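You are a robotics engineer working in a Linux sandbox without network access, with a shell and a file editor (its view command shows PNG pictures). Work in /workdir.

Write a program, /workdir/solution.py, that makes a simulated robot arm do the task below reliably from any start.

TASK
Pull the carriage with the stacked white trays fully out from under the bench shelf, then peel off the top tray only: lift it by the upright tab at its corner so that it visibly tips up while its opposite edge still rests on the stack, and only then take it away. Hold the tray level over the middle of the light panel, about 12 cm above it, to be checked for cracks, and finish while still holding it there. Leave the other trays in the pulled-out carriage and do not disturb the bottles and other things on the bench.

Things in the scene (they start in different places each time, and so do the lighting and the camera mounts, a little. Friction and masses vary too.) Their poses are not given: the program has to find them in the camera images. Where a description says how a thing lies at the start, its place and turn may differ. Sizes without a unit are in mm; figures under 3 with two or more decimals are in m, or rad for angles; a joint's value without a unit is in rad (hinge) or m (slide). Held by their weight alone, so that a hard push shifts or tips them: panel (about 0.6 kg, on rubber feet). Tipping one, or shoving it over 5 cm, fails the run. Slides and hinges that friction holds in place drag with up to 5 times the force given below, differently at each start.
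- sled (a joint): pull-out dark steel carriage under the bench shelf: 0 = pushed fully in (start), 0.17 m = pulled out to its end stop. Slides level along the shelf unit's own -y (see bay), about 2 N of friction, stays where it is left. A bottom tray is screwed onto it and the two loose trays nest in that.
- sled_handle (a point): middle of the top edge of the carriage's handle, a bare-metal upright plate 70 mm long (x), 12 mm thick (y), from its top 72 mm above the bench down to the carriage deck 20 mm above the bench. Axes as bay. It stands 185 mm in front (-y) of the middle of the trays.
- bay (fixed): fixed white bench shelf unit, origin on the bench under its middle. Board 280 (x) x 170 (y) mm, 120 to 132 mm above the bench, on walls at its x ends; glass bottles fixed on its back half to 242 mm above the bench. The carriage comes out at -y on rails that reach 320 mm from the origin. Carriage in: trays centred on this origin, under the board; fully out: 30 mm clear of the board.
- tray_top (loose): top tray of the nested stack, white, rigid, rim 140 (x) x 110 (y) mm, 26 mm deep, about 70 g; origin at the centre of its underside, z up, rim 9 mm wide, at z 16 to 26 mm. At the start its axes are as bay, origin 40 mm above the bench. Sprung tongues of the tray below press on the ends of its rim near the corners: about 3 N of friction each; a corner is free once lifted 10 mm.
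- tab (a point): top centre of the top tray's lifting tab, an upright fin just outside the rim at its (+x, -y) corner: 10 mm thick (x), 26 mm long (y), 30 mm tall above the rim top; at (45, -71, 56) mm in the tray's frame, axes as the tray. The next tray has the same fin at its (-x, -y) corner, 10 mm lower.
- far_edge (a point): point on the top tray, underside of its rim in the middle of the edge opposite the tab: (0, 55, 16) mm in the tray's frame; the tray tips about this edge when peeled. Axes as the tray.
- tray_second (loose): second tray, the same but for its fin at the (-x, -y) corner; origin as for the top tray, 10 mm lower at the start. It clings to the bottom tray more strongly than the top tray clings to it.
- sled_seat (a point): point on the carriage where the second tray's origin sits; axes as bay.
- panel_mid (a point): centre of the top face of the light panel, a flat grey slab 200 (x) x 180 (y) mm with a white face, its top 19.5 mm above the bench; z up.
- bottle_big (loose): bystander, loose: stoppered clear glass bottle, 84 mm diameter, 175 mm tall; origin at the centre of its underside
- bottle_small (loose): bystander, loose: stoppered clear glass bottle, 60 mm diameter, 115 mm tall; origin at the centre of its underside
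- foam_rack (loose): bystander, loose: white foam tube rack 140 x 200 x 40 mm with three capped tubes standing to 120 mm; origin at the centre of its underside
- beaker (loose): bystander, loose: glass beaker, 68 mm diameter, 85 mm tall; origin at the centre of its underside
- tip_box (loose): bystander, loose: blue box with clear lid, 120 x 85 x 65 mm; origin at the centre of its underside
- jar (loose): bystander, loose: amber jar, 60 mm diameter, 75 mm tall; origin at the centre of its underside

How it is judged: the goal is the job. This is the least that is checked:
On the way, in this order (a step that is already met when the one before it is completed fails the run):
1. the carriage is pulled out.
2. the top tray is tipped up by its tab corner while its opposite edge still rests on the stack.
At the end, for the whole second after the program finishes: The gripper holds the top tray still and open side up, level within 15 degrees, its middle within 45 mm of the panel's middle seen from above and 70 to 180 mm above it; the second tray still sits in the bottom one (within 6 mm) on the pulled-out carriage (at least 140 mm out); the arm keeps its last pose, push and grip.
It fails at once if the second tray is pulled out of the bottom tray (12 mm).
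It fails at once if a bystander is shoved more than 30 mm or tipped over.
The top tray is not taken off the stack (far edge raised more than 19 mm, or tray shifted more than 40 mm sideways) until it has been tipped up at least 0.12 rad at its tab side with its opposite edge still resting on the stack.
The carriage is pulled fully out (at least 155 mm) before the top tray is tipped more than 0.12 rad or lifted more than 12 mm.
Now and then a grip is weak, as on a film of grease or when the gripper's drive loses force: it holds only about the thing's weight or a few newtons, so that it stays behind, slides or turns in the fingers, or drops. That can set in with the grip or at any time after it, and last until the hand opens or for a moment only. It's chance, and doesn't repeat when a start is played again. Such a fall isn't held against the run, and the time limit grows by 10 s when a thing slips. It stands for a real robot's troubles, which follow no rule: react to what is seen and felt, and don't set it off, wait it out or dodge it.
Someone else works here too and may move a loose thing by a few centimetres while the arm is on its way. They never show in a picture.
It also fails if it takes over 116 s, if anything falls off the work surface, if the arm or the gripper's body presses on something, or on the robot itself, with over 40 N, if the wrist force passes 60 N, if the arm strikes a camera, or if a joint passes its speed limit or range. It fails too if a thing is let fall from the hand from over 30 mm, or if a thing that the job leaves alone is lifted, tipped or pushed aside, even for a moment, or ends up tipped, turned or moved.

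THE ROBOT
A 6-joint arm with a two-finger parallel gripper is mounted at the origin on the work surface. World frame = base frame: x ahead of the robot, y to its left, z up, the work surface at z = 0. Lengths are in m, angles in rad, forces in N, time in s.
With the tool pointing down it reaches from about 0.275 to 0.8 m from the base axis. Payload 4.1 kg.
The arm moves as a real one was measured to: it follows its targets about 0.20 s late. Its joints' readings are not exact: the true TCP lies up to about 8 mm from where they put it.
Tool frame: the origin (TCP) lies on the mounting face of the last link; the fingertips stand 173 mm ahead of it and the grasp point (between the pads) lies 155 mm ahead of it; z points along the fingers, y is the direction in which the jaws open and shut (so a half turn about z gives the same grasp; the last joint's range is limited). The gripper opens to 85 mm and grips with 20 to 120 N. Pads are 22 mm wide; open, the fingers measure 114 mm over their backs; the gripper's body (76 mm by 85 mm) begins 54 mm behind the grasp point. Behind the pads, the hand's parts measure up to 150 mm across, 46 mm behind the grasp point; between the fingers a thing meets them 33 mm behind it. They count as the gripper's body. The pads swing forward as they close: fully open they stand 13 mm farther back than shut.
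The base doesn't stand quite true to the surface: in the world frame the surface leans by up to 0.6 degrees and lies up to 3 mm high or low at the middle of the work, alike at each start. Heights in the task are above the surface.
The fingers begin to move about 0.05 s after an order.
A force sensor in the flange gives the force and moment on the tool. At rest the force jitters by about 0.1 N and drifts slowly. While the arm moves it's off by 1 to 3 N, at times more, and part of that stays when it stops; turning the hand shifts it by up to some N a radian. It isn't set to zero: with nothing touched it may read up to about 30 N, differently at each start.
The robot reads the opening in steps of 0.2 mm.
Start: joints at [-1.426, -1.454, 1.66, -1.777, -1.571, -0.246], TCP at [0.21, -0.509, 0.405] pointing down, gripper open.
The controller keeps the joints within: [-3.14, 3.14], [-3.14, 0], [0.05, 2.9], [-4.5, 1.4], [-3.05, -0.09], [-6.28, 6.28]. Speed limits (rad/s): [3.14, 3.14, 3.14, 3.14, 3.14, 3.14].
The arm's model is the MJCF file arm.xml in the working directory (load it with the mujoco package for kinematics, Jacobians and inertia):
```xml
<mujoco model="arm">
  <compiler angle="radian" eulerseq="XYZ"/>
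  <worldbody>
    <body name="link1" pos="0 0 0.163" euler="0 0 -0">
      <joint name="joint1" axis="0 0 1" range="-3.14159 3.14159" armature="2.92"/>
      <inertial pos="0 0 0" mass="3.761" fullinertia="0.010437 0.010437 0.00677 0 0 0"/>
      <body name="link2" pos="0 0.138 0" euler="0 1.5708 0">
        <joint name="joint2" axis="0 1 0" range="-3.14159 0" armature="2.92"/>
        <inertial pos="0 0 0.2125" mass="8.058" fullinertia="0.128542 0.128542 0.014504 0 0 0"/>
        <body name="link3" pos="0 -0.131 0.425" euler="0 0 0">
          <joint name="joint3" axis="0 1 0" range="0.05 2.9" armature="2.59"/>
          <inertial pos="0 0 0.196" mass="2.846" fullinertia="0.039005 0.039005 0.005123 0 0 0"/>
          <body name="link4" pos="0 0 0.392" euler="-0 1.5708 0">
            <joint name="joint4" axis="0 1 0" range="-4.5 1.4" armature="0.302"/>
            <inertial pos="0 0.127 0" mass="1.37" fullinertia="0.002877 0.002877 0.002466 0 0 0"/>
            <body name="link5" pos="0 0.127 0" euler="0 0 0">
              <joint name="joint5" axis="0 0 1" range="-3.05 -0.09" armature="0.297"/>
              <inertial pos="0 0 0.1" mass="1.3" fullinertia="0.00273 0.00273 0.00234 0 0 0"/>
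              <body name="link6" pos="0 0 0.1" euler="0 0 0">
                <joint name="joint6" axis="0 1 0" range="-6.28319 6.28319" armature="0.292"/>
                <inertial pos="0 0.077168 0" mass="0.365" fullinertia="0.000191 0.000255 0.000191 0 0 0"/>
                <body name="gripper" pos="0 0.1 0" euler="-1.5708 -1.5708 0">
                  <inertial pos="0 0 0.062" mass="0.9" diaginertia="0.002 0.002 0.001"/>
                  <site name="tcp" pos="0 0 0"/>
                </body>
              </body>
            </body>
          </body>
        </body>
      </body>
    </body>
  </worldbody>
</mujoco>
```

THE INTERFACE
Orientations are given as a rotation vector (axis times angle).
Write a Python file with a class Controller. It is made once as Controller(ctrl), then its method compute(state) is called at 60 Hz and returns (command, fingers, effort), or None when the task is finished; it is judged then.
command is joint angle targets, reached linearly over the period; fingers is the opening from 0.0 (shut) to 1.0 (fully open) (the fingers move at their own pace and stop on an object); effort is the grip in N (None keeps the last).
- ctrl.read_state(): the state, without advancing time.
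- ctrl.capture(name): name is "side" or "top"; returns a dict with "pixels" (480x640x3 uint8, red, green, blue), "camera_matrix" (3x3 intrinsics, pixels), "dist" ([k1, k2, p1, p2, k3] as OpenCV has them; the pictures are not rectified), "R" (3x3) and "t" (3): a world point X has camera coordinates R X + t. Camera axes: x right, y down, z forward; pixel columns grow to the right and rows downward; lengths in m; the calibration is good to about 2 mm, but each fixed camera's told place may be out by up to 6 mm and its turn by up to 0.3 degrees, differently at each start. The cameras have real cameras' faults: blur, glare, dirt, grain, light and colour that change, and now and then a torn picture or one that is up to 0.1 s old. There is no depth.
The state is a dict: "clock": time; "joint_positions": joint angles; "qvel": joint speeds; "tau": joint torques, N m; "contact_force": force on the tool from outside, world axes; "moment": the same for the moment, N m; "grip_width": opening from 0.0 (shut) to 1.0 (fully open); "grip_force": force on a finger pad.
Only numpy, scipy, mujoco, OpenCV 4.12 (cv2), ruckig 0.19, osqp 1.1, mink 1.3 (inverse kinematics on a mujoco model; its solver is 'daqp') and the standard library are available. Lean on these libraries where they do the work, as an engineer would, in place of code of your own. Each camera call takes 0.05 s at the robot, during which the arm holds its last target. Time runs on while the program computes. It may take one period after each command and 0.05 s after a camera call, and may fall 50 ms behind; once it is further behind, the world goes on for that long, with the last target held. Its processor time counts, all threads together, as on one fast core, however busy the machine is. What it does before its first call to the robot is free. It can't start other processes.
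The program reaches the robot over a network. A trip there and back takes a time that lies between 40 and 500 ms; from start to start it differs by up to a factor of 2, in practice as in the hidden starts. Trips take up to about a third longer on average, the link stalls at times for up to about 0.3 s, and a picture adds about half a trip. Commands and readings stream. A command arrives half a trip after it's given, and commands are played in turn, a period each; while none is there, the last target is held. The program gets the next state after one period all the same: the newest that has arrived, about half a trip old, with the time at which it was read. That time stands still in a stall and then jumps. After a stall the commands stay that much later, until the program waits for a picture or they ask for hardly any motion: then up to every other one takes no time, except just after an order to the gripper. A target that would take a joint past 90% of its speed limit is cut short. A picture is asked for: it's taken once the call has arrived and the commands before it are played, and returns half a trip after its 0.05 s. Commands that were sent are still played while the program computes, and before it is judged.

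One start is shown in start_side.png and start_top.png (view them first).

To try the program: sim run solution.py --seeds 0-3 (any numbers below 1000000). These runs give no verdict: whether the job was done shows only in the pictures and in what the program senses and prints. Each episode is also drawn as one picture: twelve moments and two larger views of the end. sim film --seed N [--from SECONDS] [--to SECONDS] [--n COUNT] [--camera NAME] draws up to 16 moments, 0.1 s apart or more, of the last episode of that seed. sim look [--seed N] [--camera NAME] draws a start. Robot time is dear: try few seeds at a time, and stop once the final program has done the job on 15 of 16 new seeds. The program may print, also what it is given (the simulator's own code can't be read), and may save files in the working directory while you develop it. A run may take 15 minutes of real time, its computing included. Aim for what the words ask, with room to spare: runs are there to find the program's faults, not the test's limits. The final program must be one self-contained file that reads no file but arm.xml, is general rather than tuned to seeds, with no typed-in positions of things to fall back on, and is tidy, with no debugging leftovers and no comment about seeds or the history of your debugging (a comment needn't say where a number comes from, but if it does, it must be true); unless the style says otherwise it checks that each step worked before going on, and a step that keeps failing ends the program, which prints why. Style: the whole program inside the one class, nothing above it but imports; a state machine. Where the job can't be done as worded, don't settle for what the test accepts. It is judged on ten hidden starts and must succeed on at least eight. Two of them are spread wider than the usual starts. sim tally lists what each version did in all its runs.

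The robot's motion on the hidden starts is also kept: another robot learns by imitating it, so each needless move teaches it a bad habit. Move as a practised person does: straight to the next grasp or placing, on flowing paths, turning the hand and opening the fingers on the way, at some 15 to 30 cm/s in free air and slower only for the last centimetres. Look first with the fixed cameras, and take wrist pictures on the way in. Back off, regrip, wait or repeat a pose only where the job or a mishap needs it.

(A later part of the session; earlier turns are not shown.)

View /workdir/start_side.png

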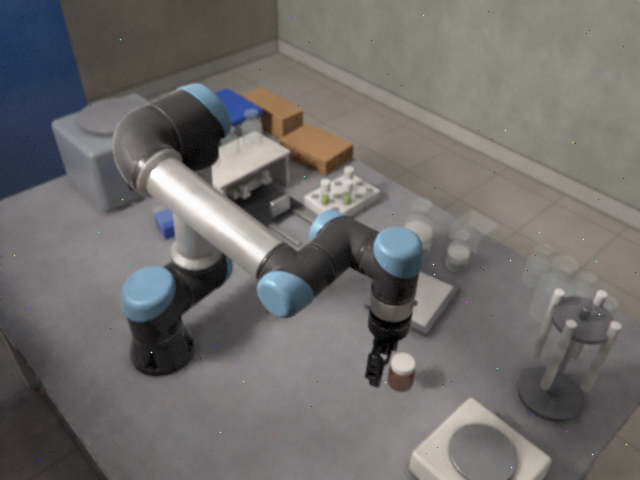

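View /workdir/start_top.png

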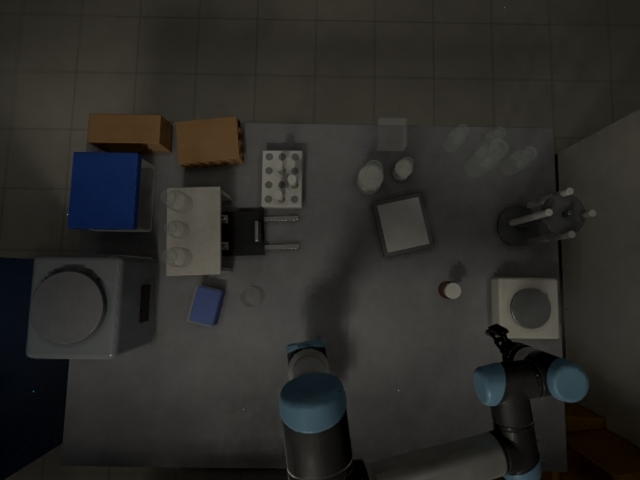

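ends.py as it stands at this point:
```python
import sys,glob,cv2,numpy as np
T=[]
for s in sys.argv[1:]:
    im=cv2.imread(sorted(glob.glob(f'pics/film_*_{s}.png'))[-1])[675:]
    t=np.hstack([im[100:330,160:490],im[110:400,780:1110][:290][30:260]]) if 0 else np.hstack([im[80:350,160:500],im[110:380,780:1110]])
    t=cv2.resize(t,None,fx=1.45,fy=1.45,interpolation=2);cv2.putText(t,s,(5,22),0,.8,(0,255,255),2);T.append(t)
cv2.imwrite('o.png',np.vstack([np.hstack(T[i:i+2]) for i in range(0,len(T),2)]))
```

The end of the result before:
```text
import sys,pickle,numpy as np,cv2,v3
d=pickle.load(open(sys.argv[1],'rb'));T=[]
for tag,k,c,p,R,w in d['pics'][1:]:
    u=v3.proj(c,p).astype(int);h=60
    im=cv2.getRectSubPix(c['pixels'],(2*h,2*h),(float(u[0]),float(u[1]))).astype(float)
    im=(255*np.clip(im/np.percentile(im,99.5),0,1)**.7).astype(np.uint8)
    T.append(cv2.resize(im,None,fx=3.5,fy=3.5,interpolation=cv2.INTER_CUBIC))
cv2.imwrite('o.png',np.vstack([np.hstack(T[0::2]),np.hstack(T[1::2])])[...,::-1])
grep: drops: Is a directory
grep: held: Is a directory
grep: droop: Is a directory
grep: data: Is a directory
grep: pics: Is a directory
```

```bash
cd /workdir && sim look --seed 203 --camera top; sim look --seed 203 --camera side; ls -t pics | head -3
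```

View /workdir/pics/film_64_203.png

```text
picture: /workdir/pics/look_4.png
picture: /workdir/pics/look_5.png
look_5.png
look_4.png
film_64_207.png
```

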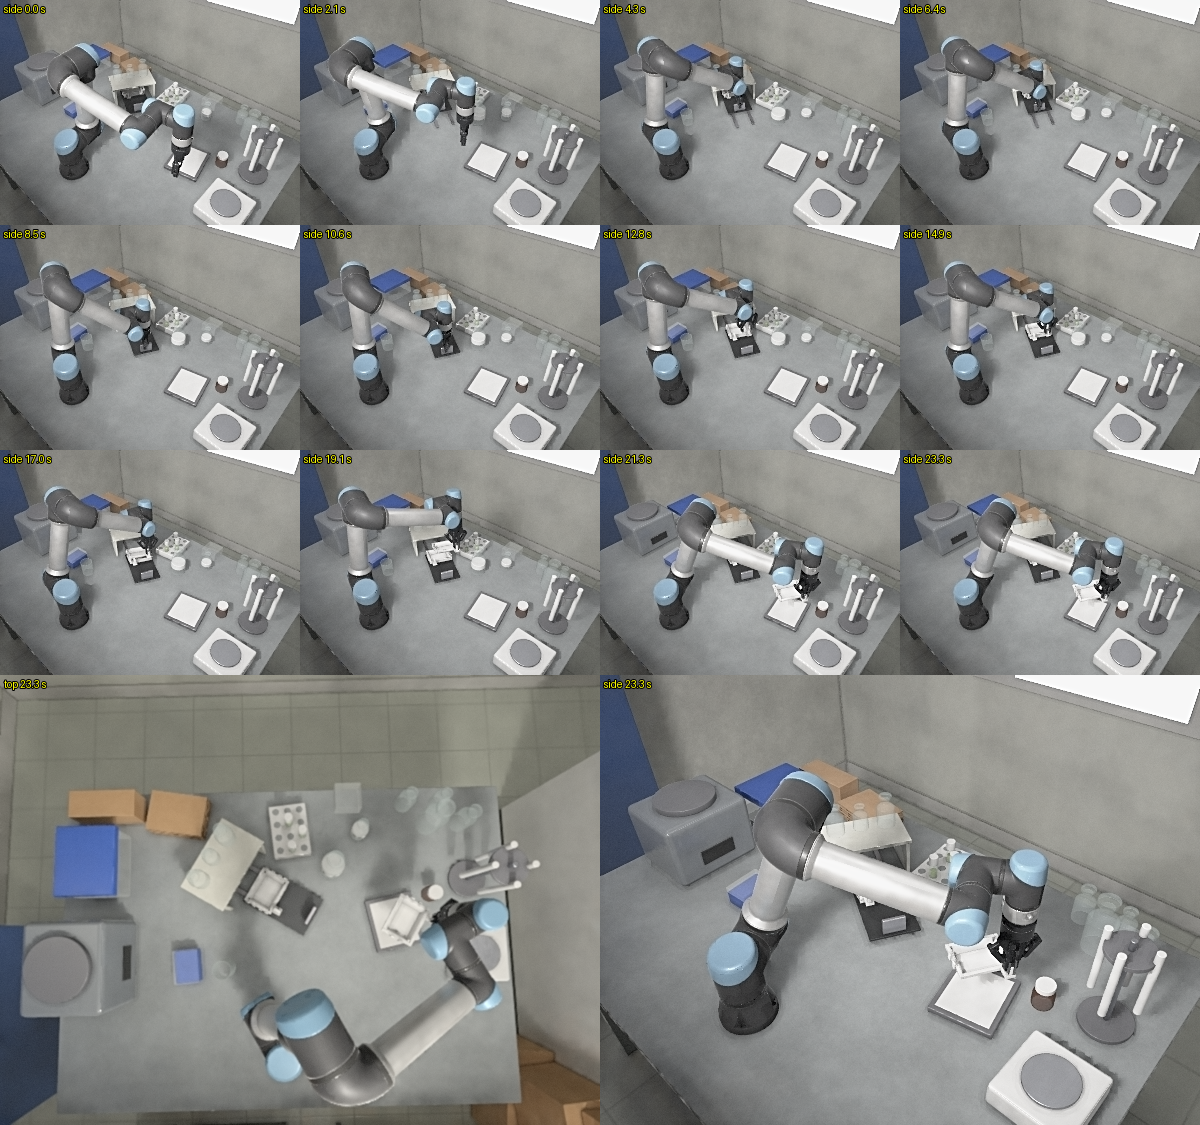

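```bash
cd /workdir && for s in $(seq 300 319); do sim look --seed $s --camera top; done > looks.txt; python - <<'E'
import cv2,numpy as np
T=[]
for l in open('looks.txt'):
    im=cv2.imread(l.split()[-1]); h,w=im.shape[:2]
    t=im[int(h*.2):int(h*.7),int(w*.25):int(w*.85)]
    t=cv2.resize(t,(440,275),interpolation=2); t=(255*np.clip(t/np.percentile(t,99),0,1)).astype(np.uint8);T.append(t)
cv2.imwrite('o.png',np.vstack([np.hstack(T[i:i+4]) for i in range(0,20,4)]))
E
```

View /workdir/o.png

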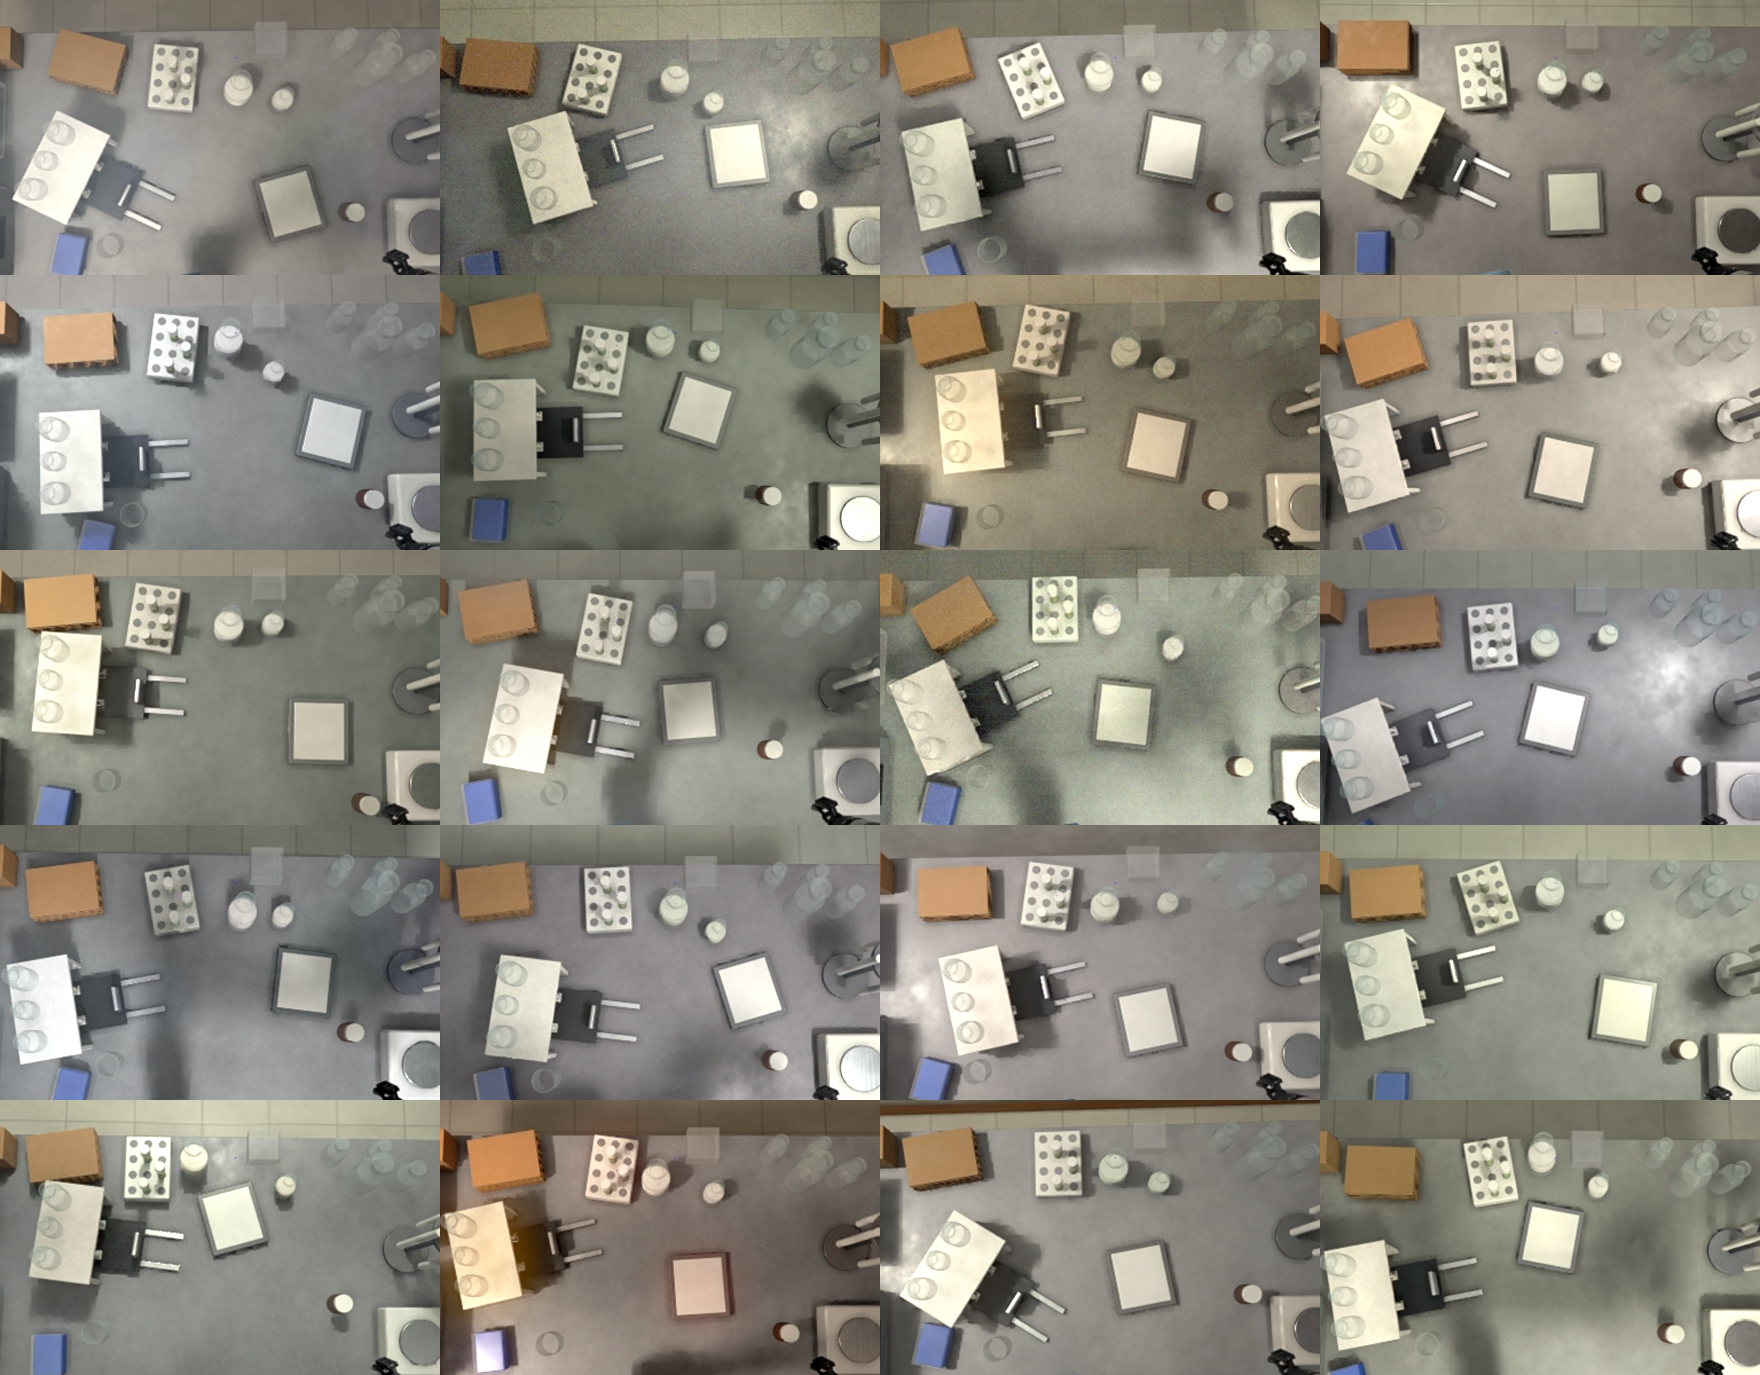

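```bash
cd /workdir && sim run solution.py --seeds 208-215 && python ends.py 208 209 210 211 212 213 214 215
```

View /workdir/o.png

```text
seed 208: ran (26.83 s, 0.22 s of it while the program computed)
  peaks (forces smoothed over 0.04 s; joint_speed as a share of its limit): {'wrist_N': 30.47, 'joint_speed': 0.57}
  printed:
    Done: the top tray is held level over the light panel.
seed 209: ran (25.04 s, 0.16 s of it while the program computed)
  peaks (forces smoothed over 0.04 s; joint_speed as a share of its limit): {'wrist_N': 26.55, 'joint_speed': 0.56}
  printed:
    Done: the top tray is held level over the light panel.
seed 210: ran (25.28 s, 0.15 s of it while the program computed)
  peaks (forces smoothed over 0.04 s; joint_speed as a share of its limit): {'wrist_N': 26.05, 'joint_speed': 0.53}; upsets: ['panel was moved 23 mm at 20.4 s']
  printed:
    Trying again: the tray was not level over the panel's middle.
    Done: the top tray is held level over the light panel.
seed 211: ran (28.33 s, 0.15 s of it while the program computed)
  peaks (forces smoothed over 0.04 s; joint_speed as a share of its limit): {'wrist_N': 29.89, 'joint_speed': 0.52}; upsets: ['panel was moved 22 mm at 23.0 s']
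  printed:
    Trying again: the tray was not level over the panel's middle.
    Done: the top tray is held level over the light panel.
seed 212: ran (23.21 s, 0.15 s of it while the program computed)
  peaks (forces smoothed over 0.04 s; joint_speed as a share of its limit): {'wrist_N': 28.14, 'joint_speed': 0.54}
  printed:
    Done: the top tray is held level over the light panel.
seed 213: ran (26.5 s, 0.15 s of it while the program computed)
  peaks (forces smoothed over 0.04 s; joint_speed as a share of its limit): {'wrist_N': 27.96, 'joint_speed': 0.54}
  printed:
    Done: the top tray is held level over the light panel.
seed 214: ran (28.37 s, 0.13 s of it while the program computed)
  peaks (forces smoothed over 0.04 s; joint_speed as a share of its limit): {'wrist_N': 30.42, 'joint_speed': 0.54}; upsets: ['panel was moved 24 mm at 22.4 s']
  printed:
    Trying again: the tray was not level over the panel's middle.
    Done: the top tray is held level over the light panel.
seed 215: ran (25.51 s, 0.14 s of it while the program computed)
  peaks (forces smoothed over 0.04 s; joint_speed as a share of its limit): {'wrist_N': 32.18, 'joint_speed': 0.53}; upsets: ['panel was moved 25 mm at 2.7 s']
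  printed:
    Done: the top tray is held level over the light panel.
seed 208 drawn, picture: /workdir/pics/film_72_208.png
seed 209 drawn, picture: /workdir/pics/film_72_209.png
seed 210 drawn, picture: /workdir/pics/film_72_210.png
seed 211 drawn, picture: /workdir/pics/film_72_211.png
seed 212 drawn, picture: /workdir/pics/film_72_212.png
seed 213 drawn, picture: /workdir/pics/film_72_213.png
seed 214 drawn, picture: /workdir/pics/film_72_214.png
seed 215 drawn, picture: /workdir/pics/film_72_215.png
8 run
```

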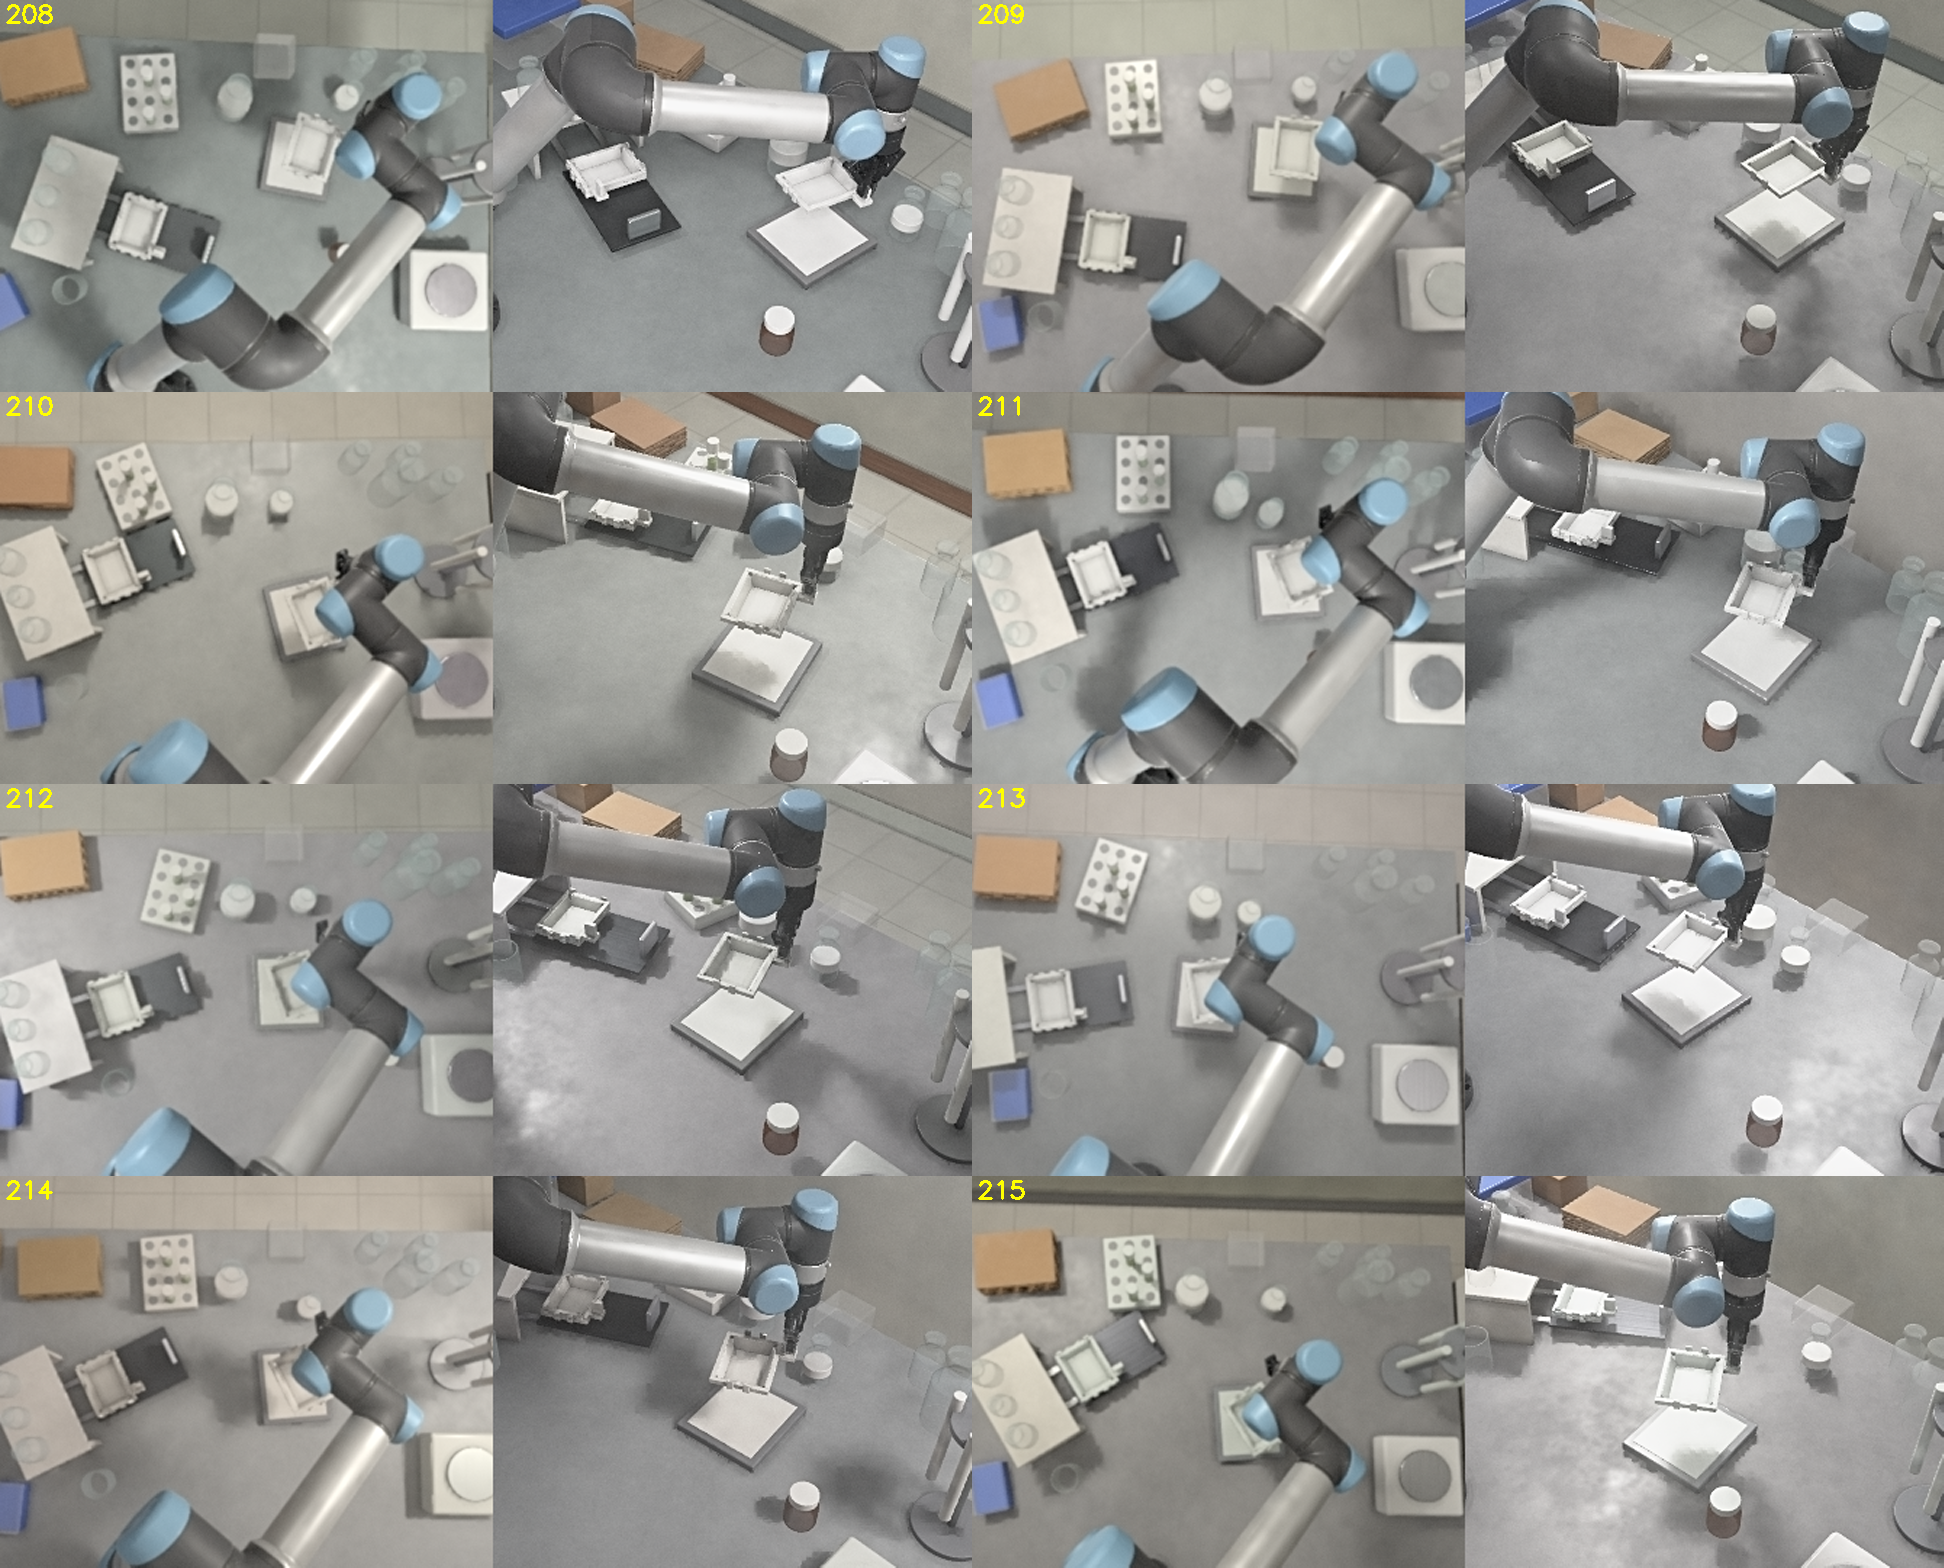

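```bash
cd /workdir && sim film --seed 212 --from 14.5 --to 19.5 --n 6 --camera side | tee f.txt; sim tally | tail -1; cp "$(grep -o '/workdir/pics/[^ ]*png' f.txt | tail -1)" o2.png
```

View /workdir/o2.png

```text
picture: /workdir/pics/part_1_212.png
version 15, solution.py as it stands: 16 runs, on seeds 200-215; peak wrist force 32 N, highest fall 0 mm, largest shift of a thing to be left alone 19 mm
```

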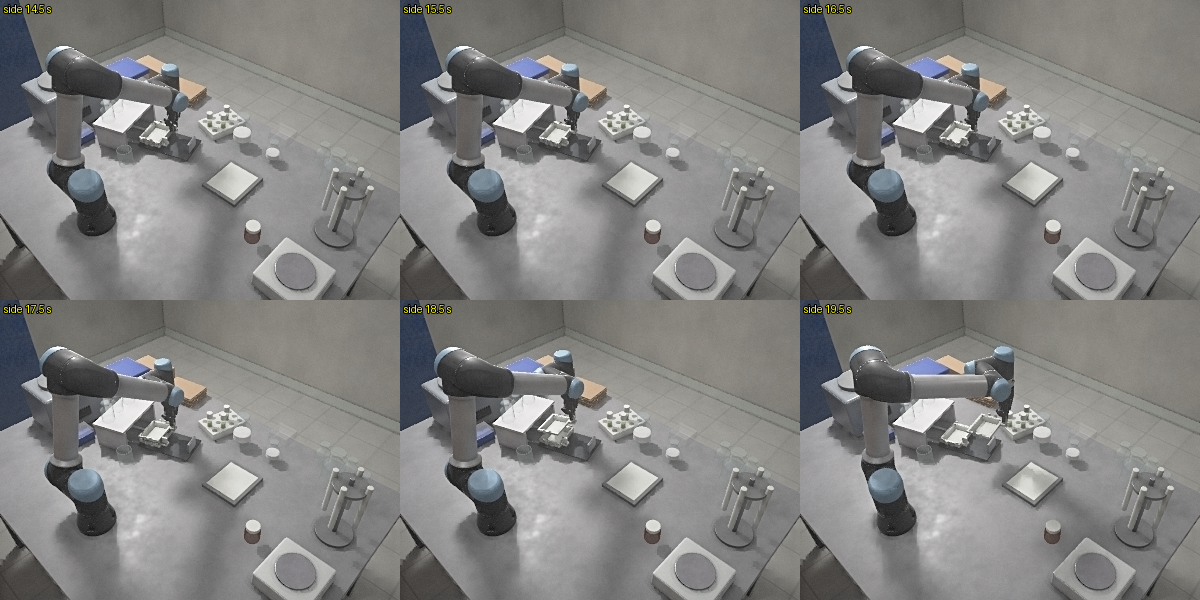

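```bash
cd /workdir && for s in $(seq 208 215); do sim film --seed $s --n 2 --camera top; done > f.txt; cat f.txt; python -c "
import cv2
print(cv2.imread(open('f.txt').readline().split()[-1]).shape)"
```

```text
picture: /workdir/pics/part_2_208.png
picture: /workdir/pics/part_3_209.png
picture: /workdir/pics/part_4_210.png
picture: /workdir/pics/part_5_211.png
picture: /workdir/pics/part_6_212.png
picture: /workdir/pics/part_7_213.png
picture: /workdir/pics/part_8_214.png
picture: /workdir/pics/part_9_215.png
(450, 1200, 3)
```

```bash
cd /workdir && python - <<'E'
import cv2,numpy as np
T=[]
for l in open('f.txt'):
    p=l.split()[-1];im=cv2.imread(p);a,b=im[:,:600],im[:,600:]
    g=lambda x:cv2.cvtColor(x,6).astype(float)/np.median(x)
    t=np.dstack([g(a),g(a),g(b)])[80:330,130:450]
    t=cv2.resize(np.clip(t*125,0,255).astype(np.uint8),None,fx=1.5,fy=1.5,interpolation=2);cv2.putText(t,p[-7:-4],(5,22),0,.8,(0,255,255),2);T.append(t)
cv2.imwrite('o.png',np.vstack([np.hstack(T[i:i+4]) for i in (0,4)]))
E
```

View /workdir/o.png

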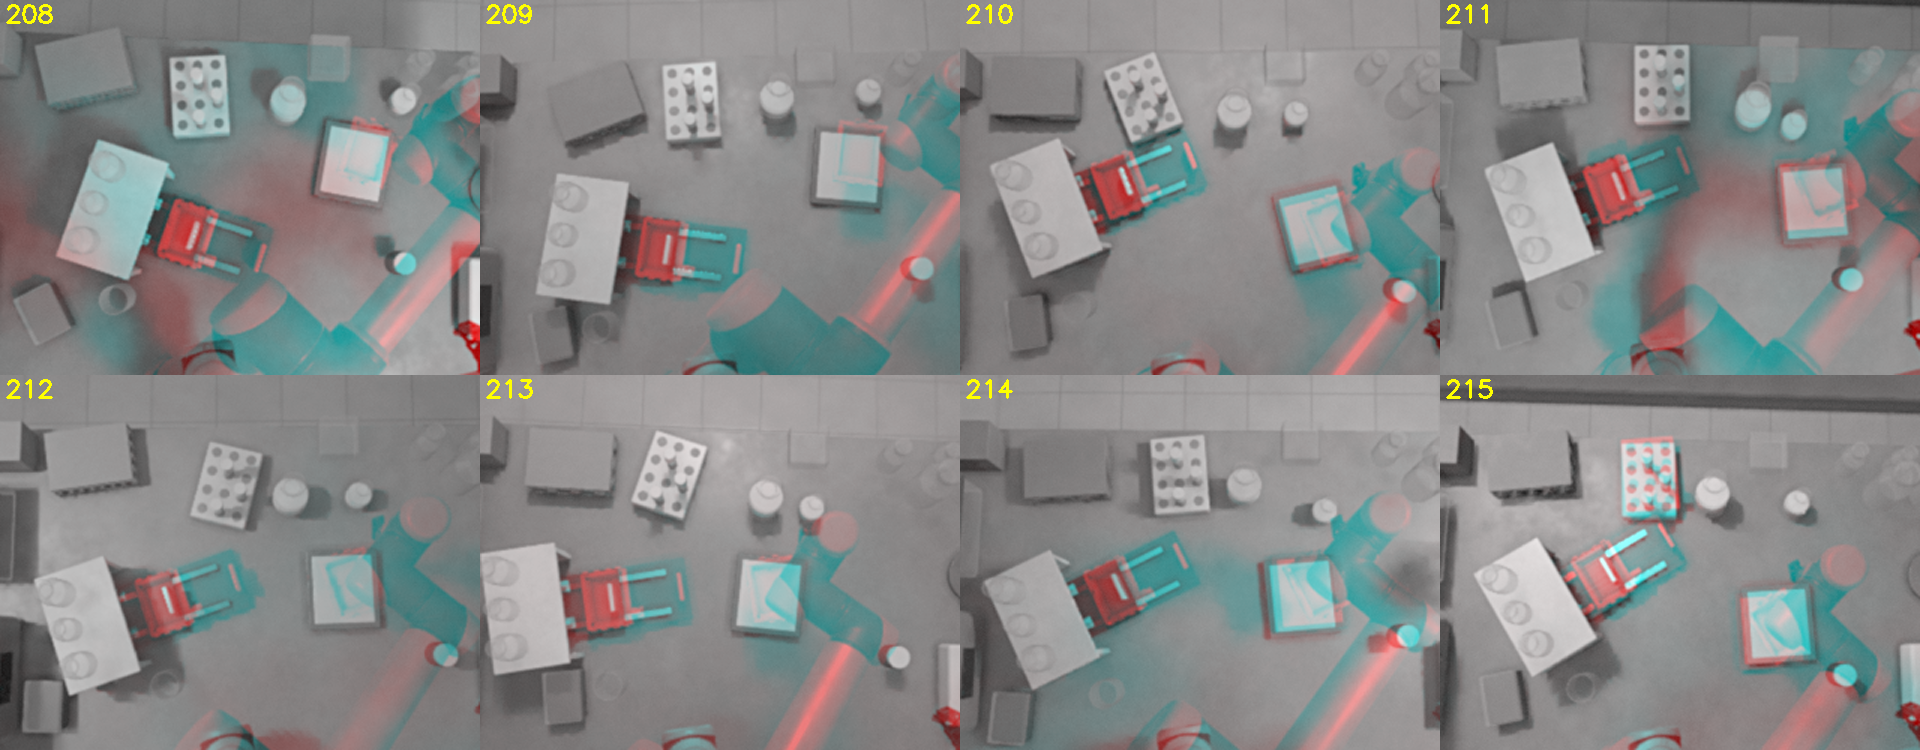

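```bash
cd /workdir && sim film --seed 215 --from 6 --to 15 --n 16 --camera top > f.txt; sim film --seed 215 --n 2 --camera side >> f.txt; sim look --seed 215 --camera top >> f.txt; python - <<'E'
import cv2,numpy as np
P=[l.split()[-1] for l in open('f.txt')]
im=cv2.imread(P[0]);print(im.shape)
H,W=im.shape[0]//4,im.shape[1]//4
T=[cv2.resize(im[r*H:(r+1)*H,c*W:(c+1)*W][int(H*.2):int(H*.6),int(W*.28):int(W*.62)],None,fx=4.5,fy=4.5,interpolation=2) for r in range(4) for c in range(4)]
cv2.imwrite('o.png',np.vstack([np.hstack(T[i:i+4]) for i in range(0,16,4)]))
a=cv2.imread(P[2]);b=cv2.imread('pics/film_72_215.png')[675:,:600];print(a.shape)
a=cv2.resize(a,(600,450),interpolation=3)
cv2.imwrite('o2.png',np.hstack([cv2.resize(x[105:245,190:330],None,fx=6,fy=6,interpolation=2) for x in (a,b)]))
E
```

View /workdir/o.png

View /workdir/o2.png

```text
(900, 1200, 3)
(480, 640, 3)
```

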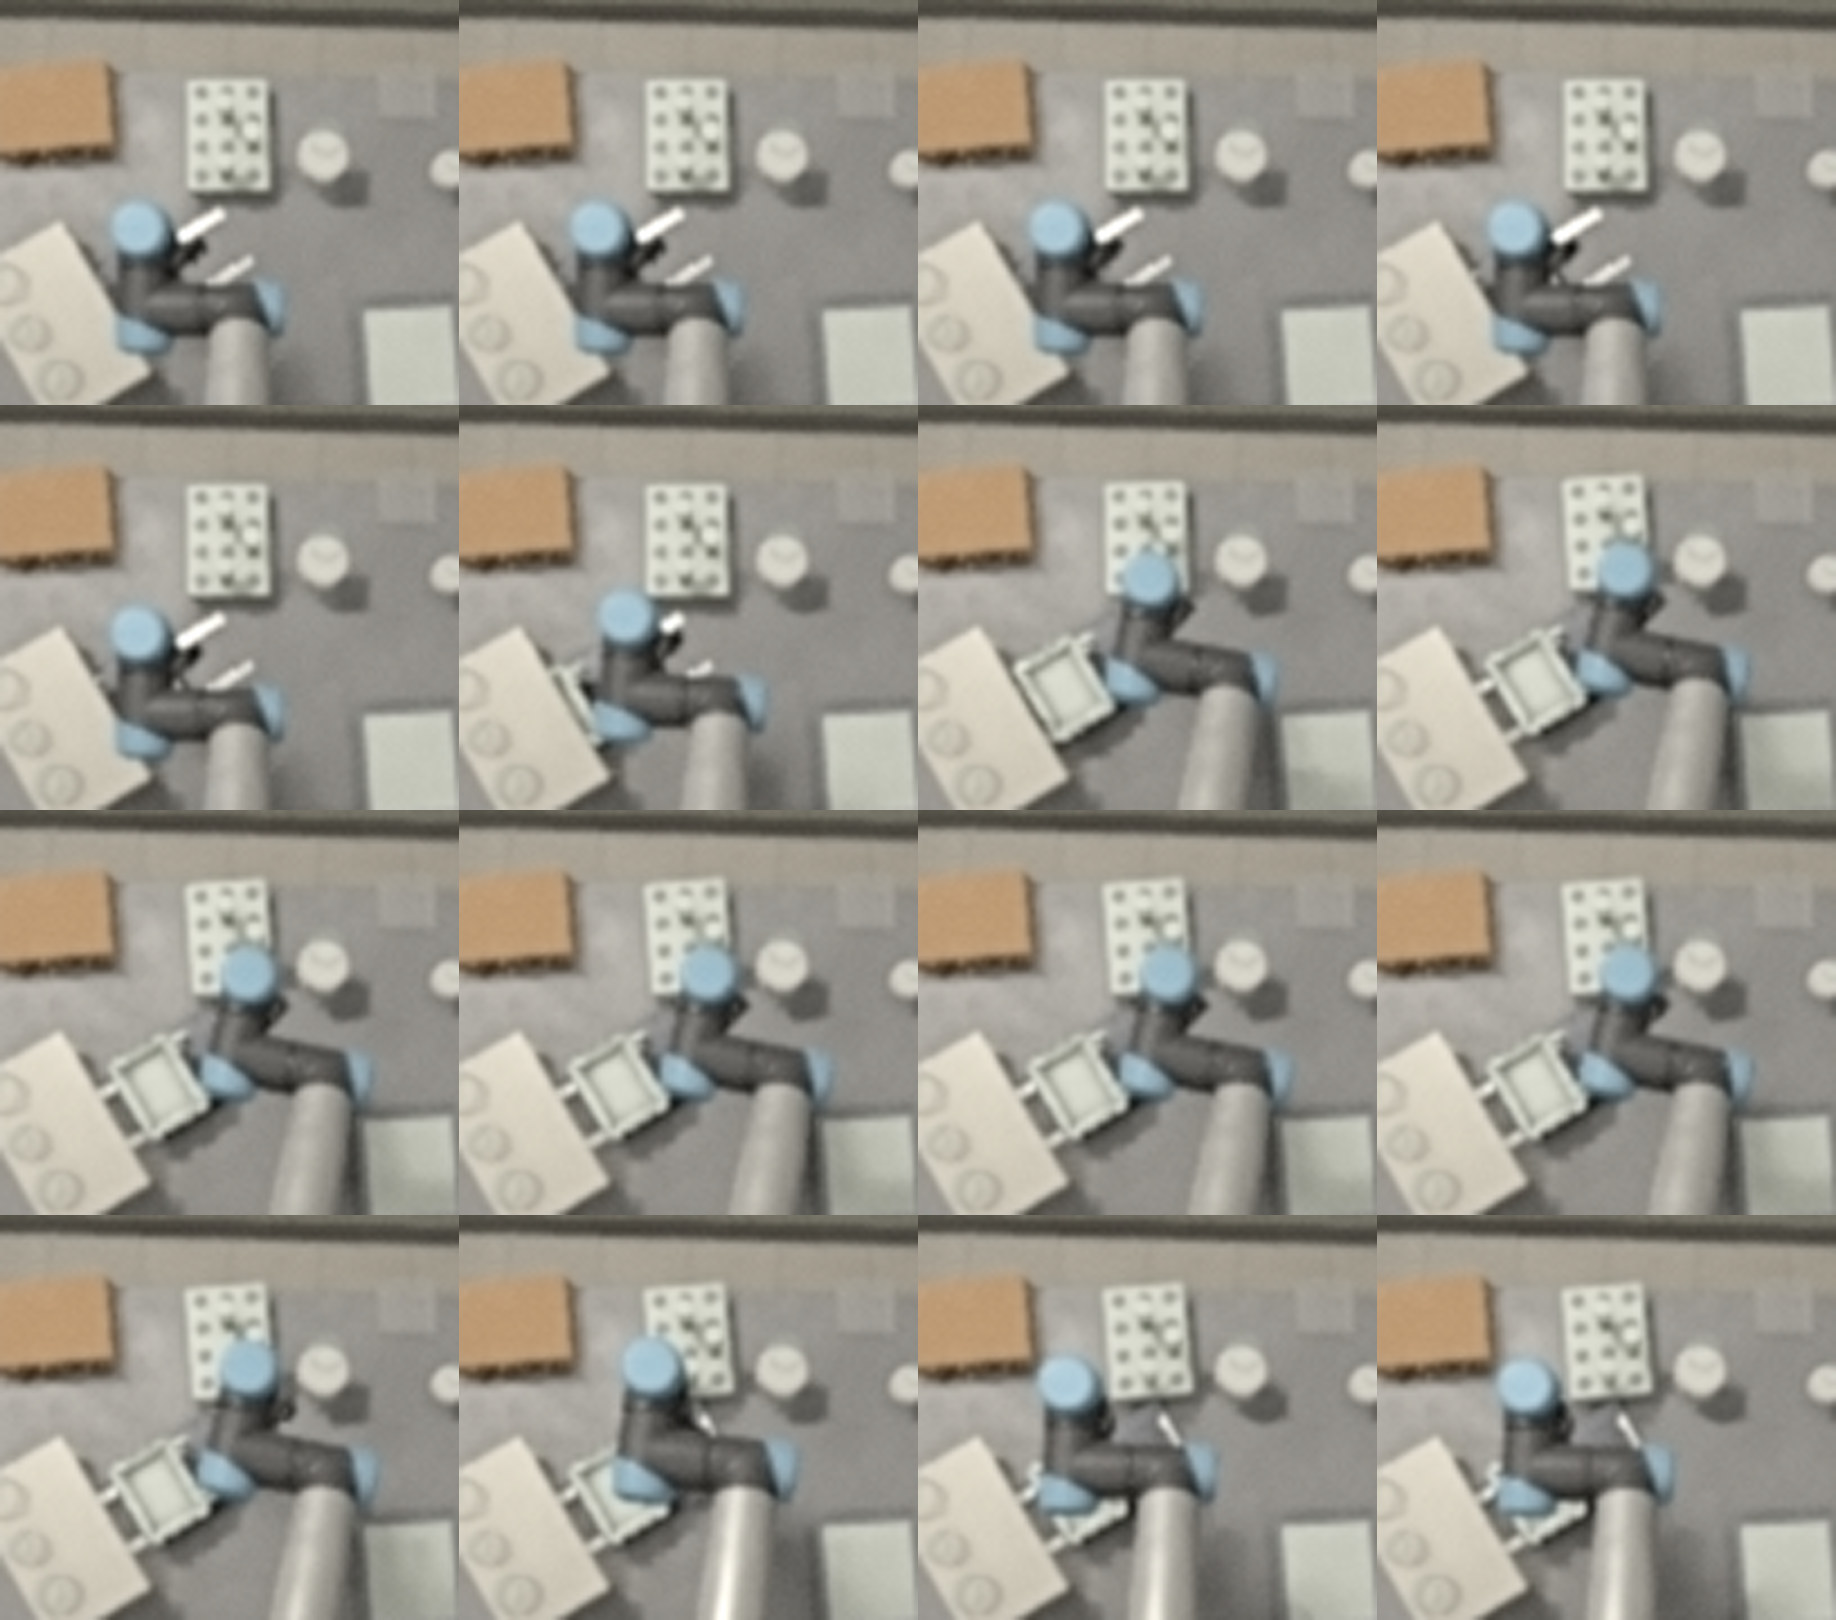

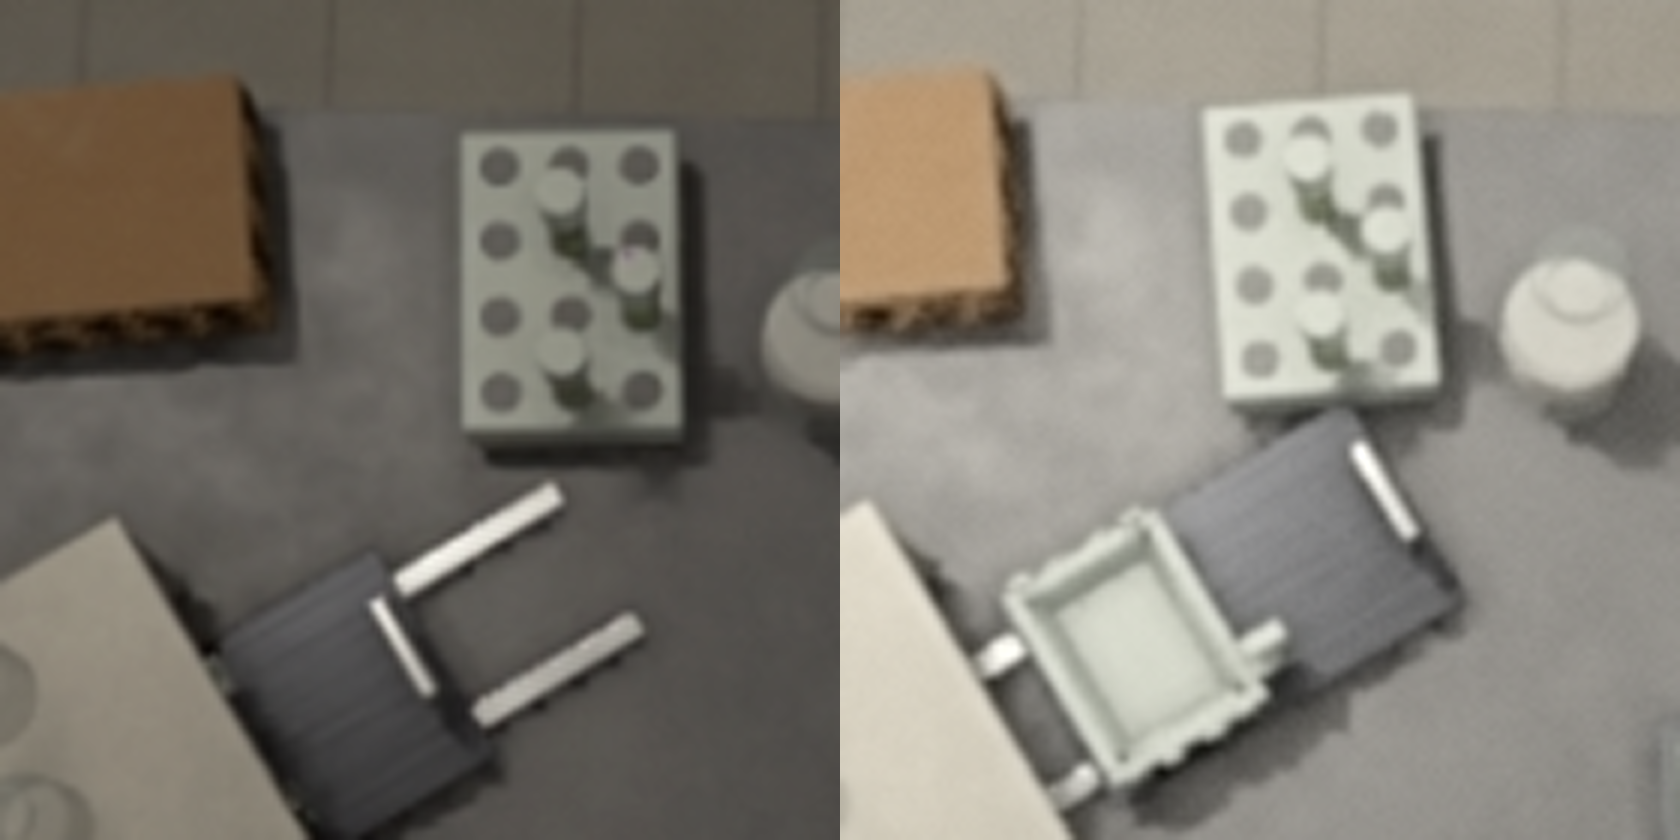

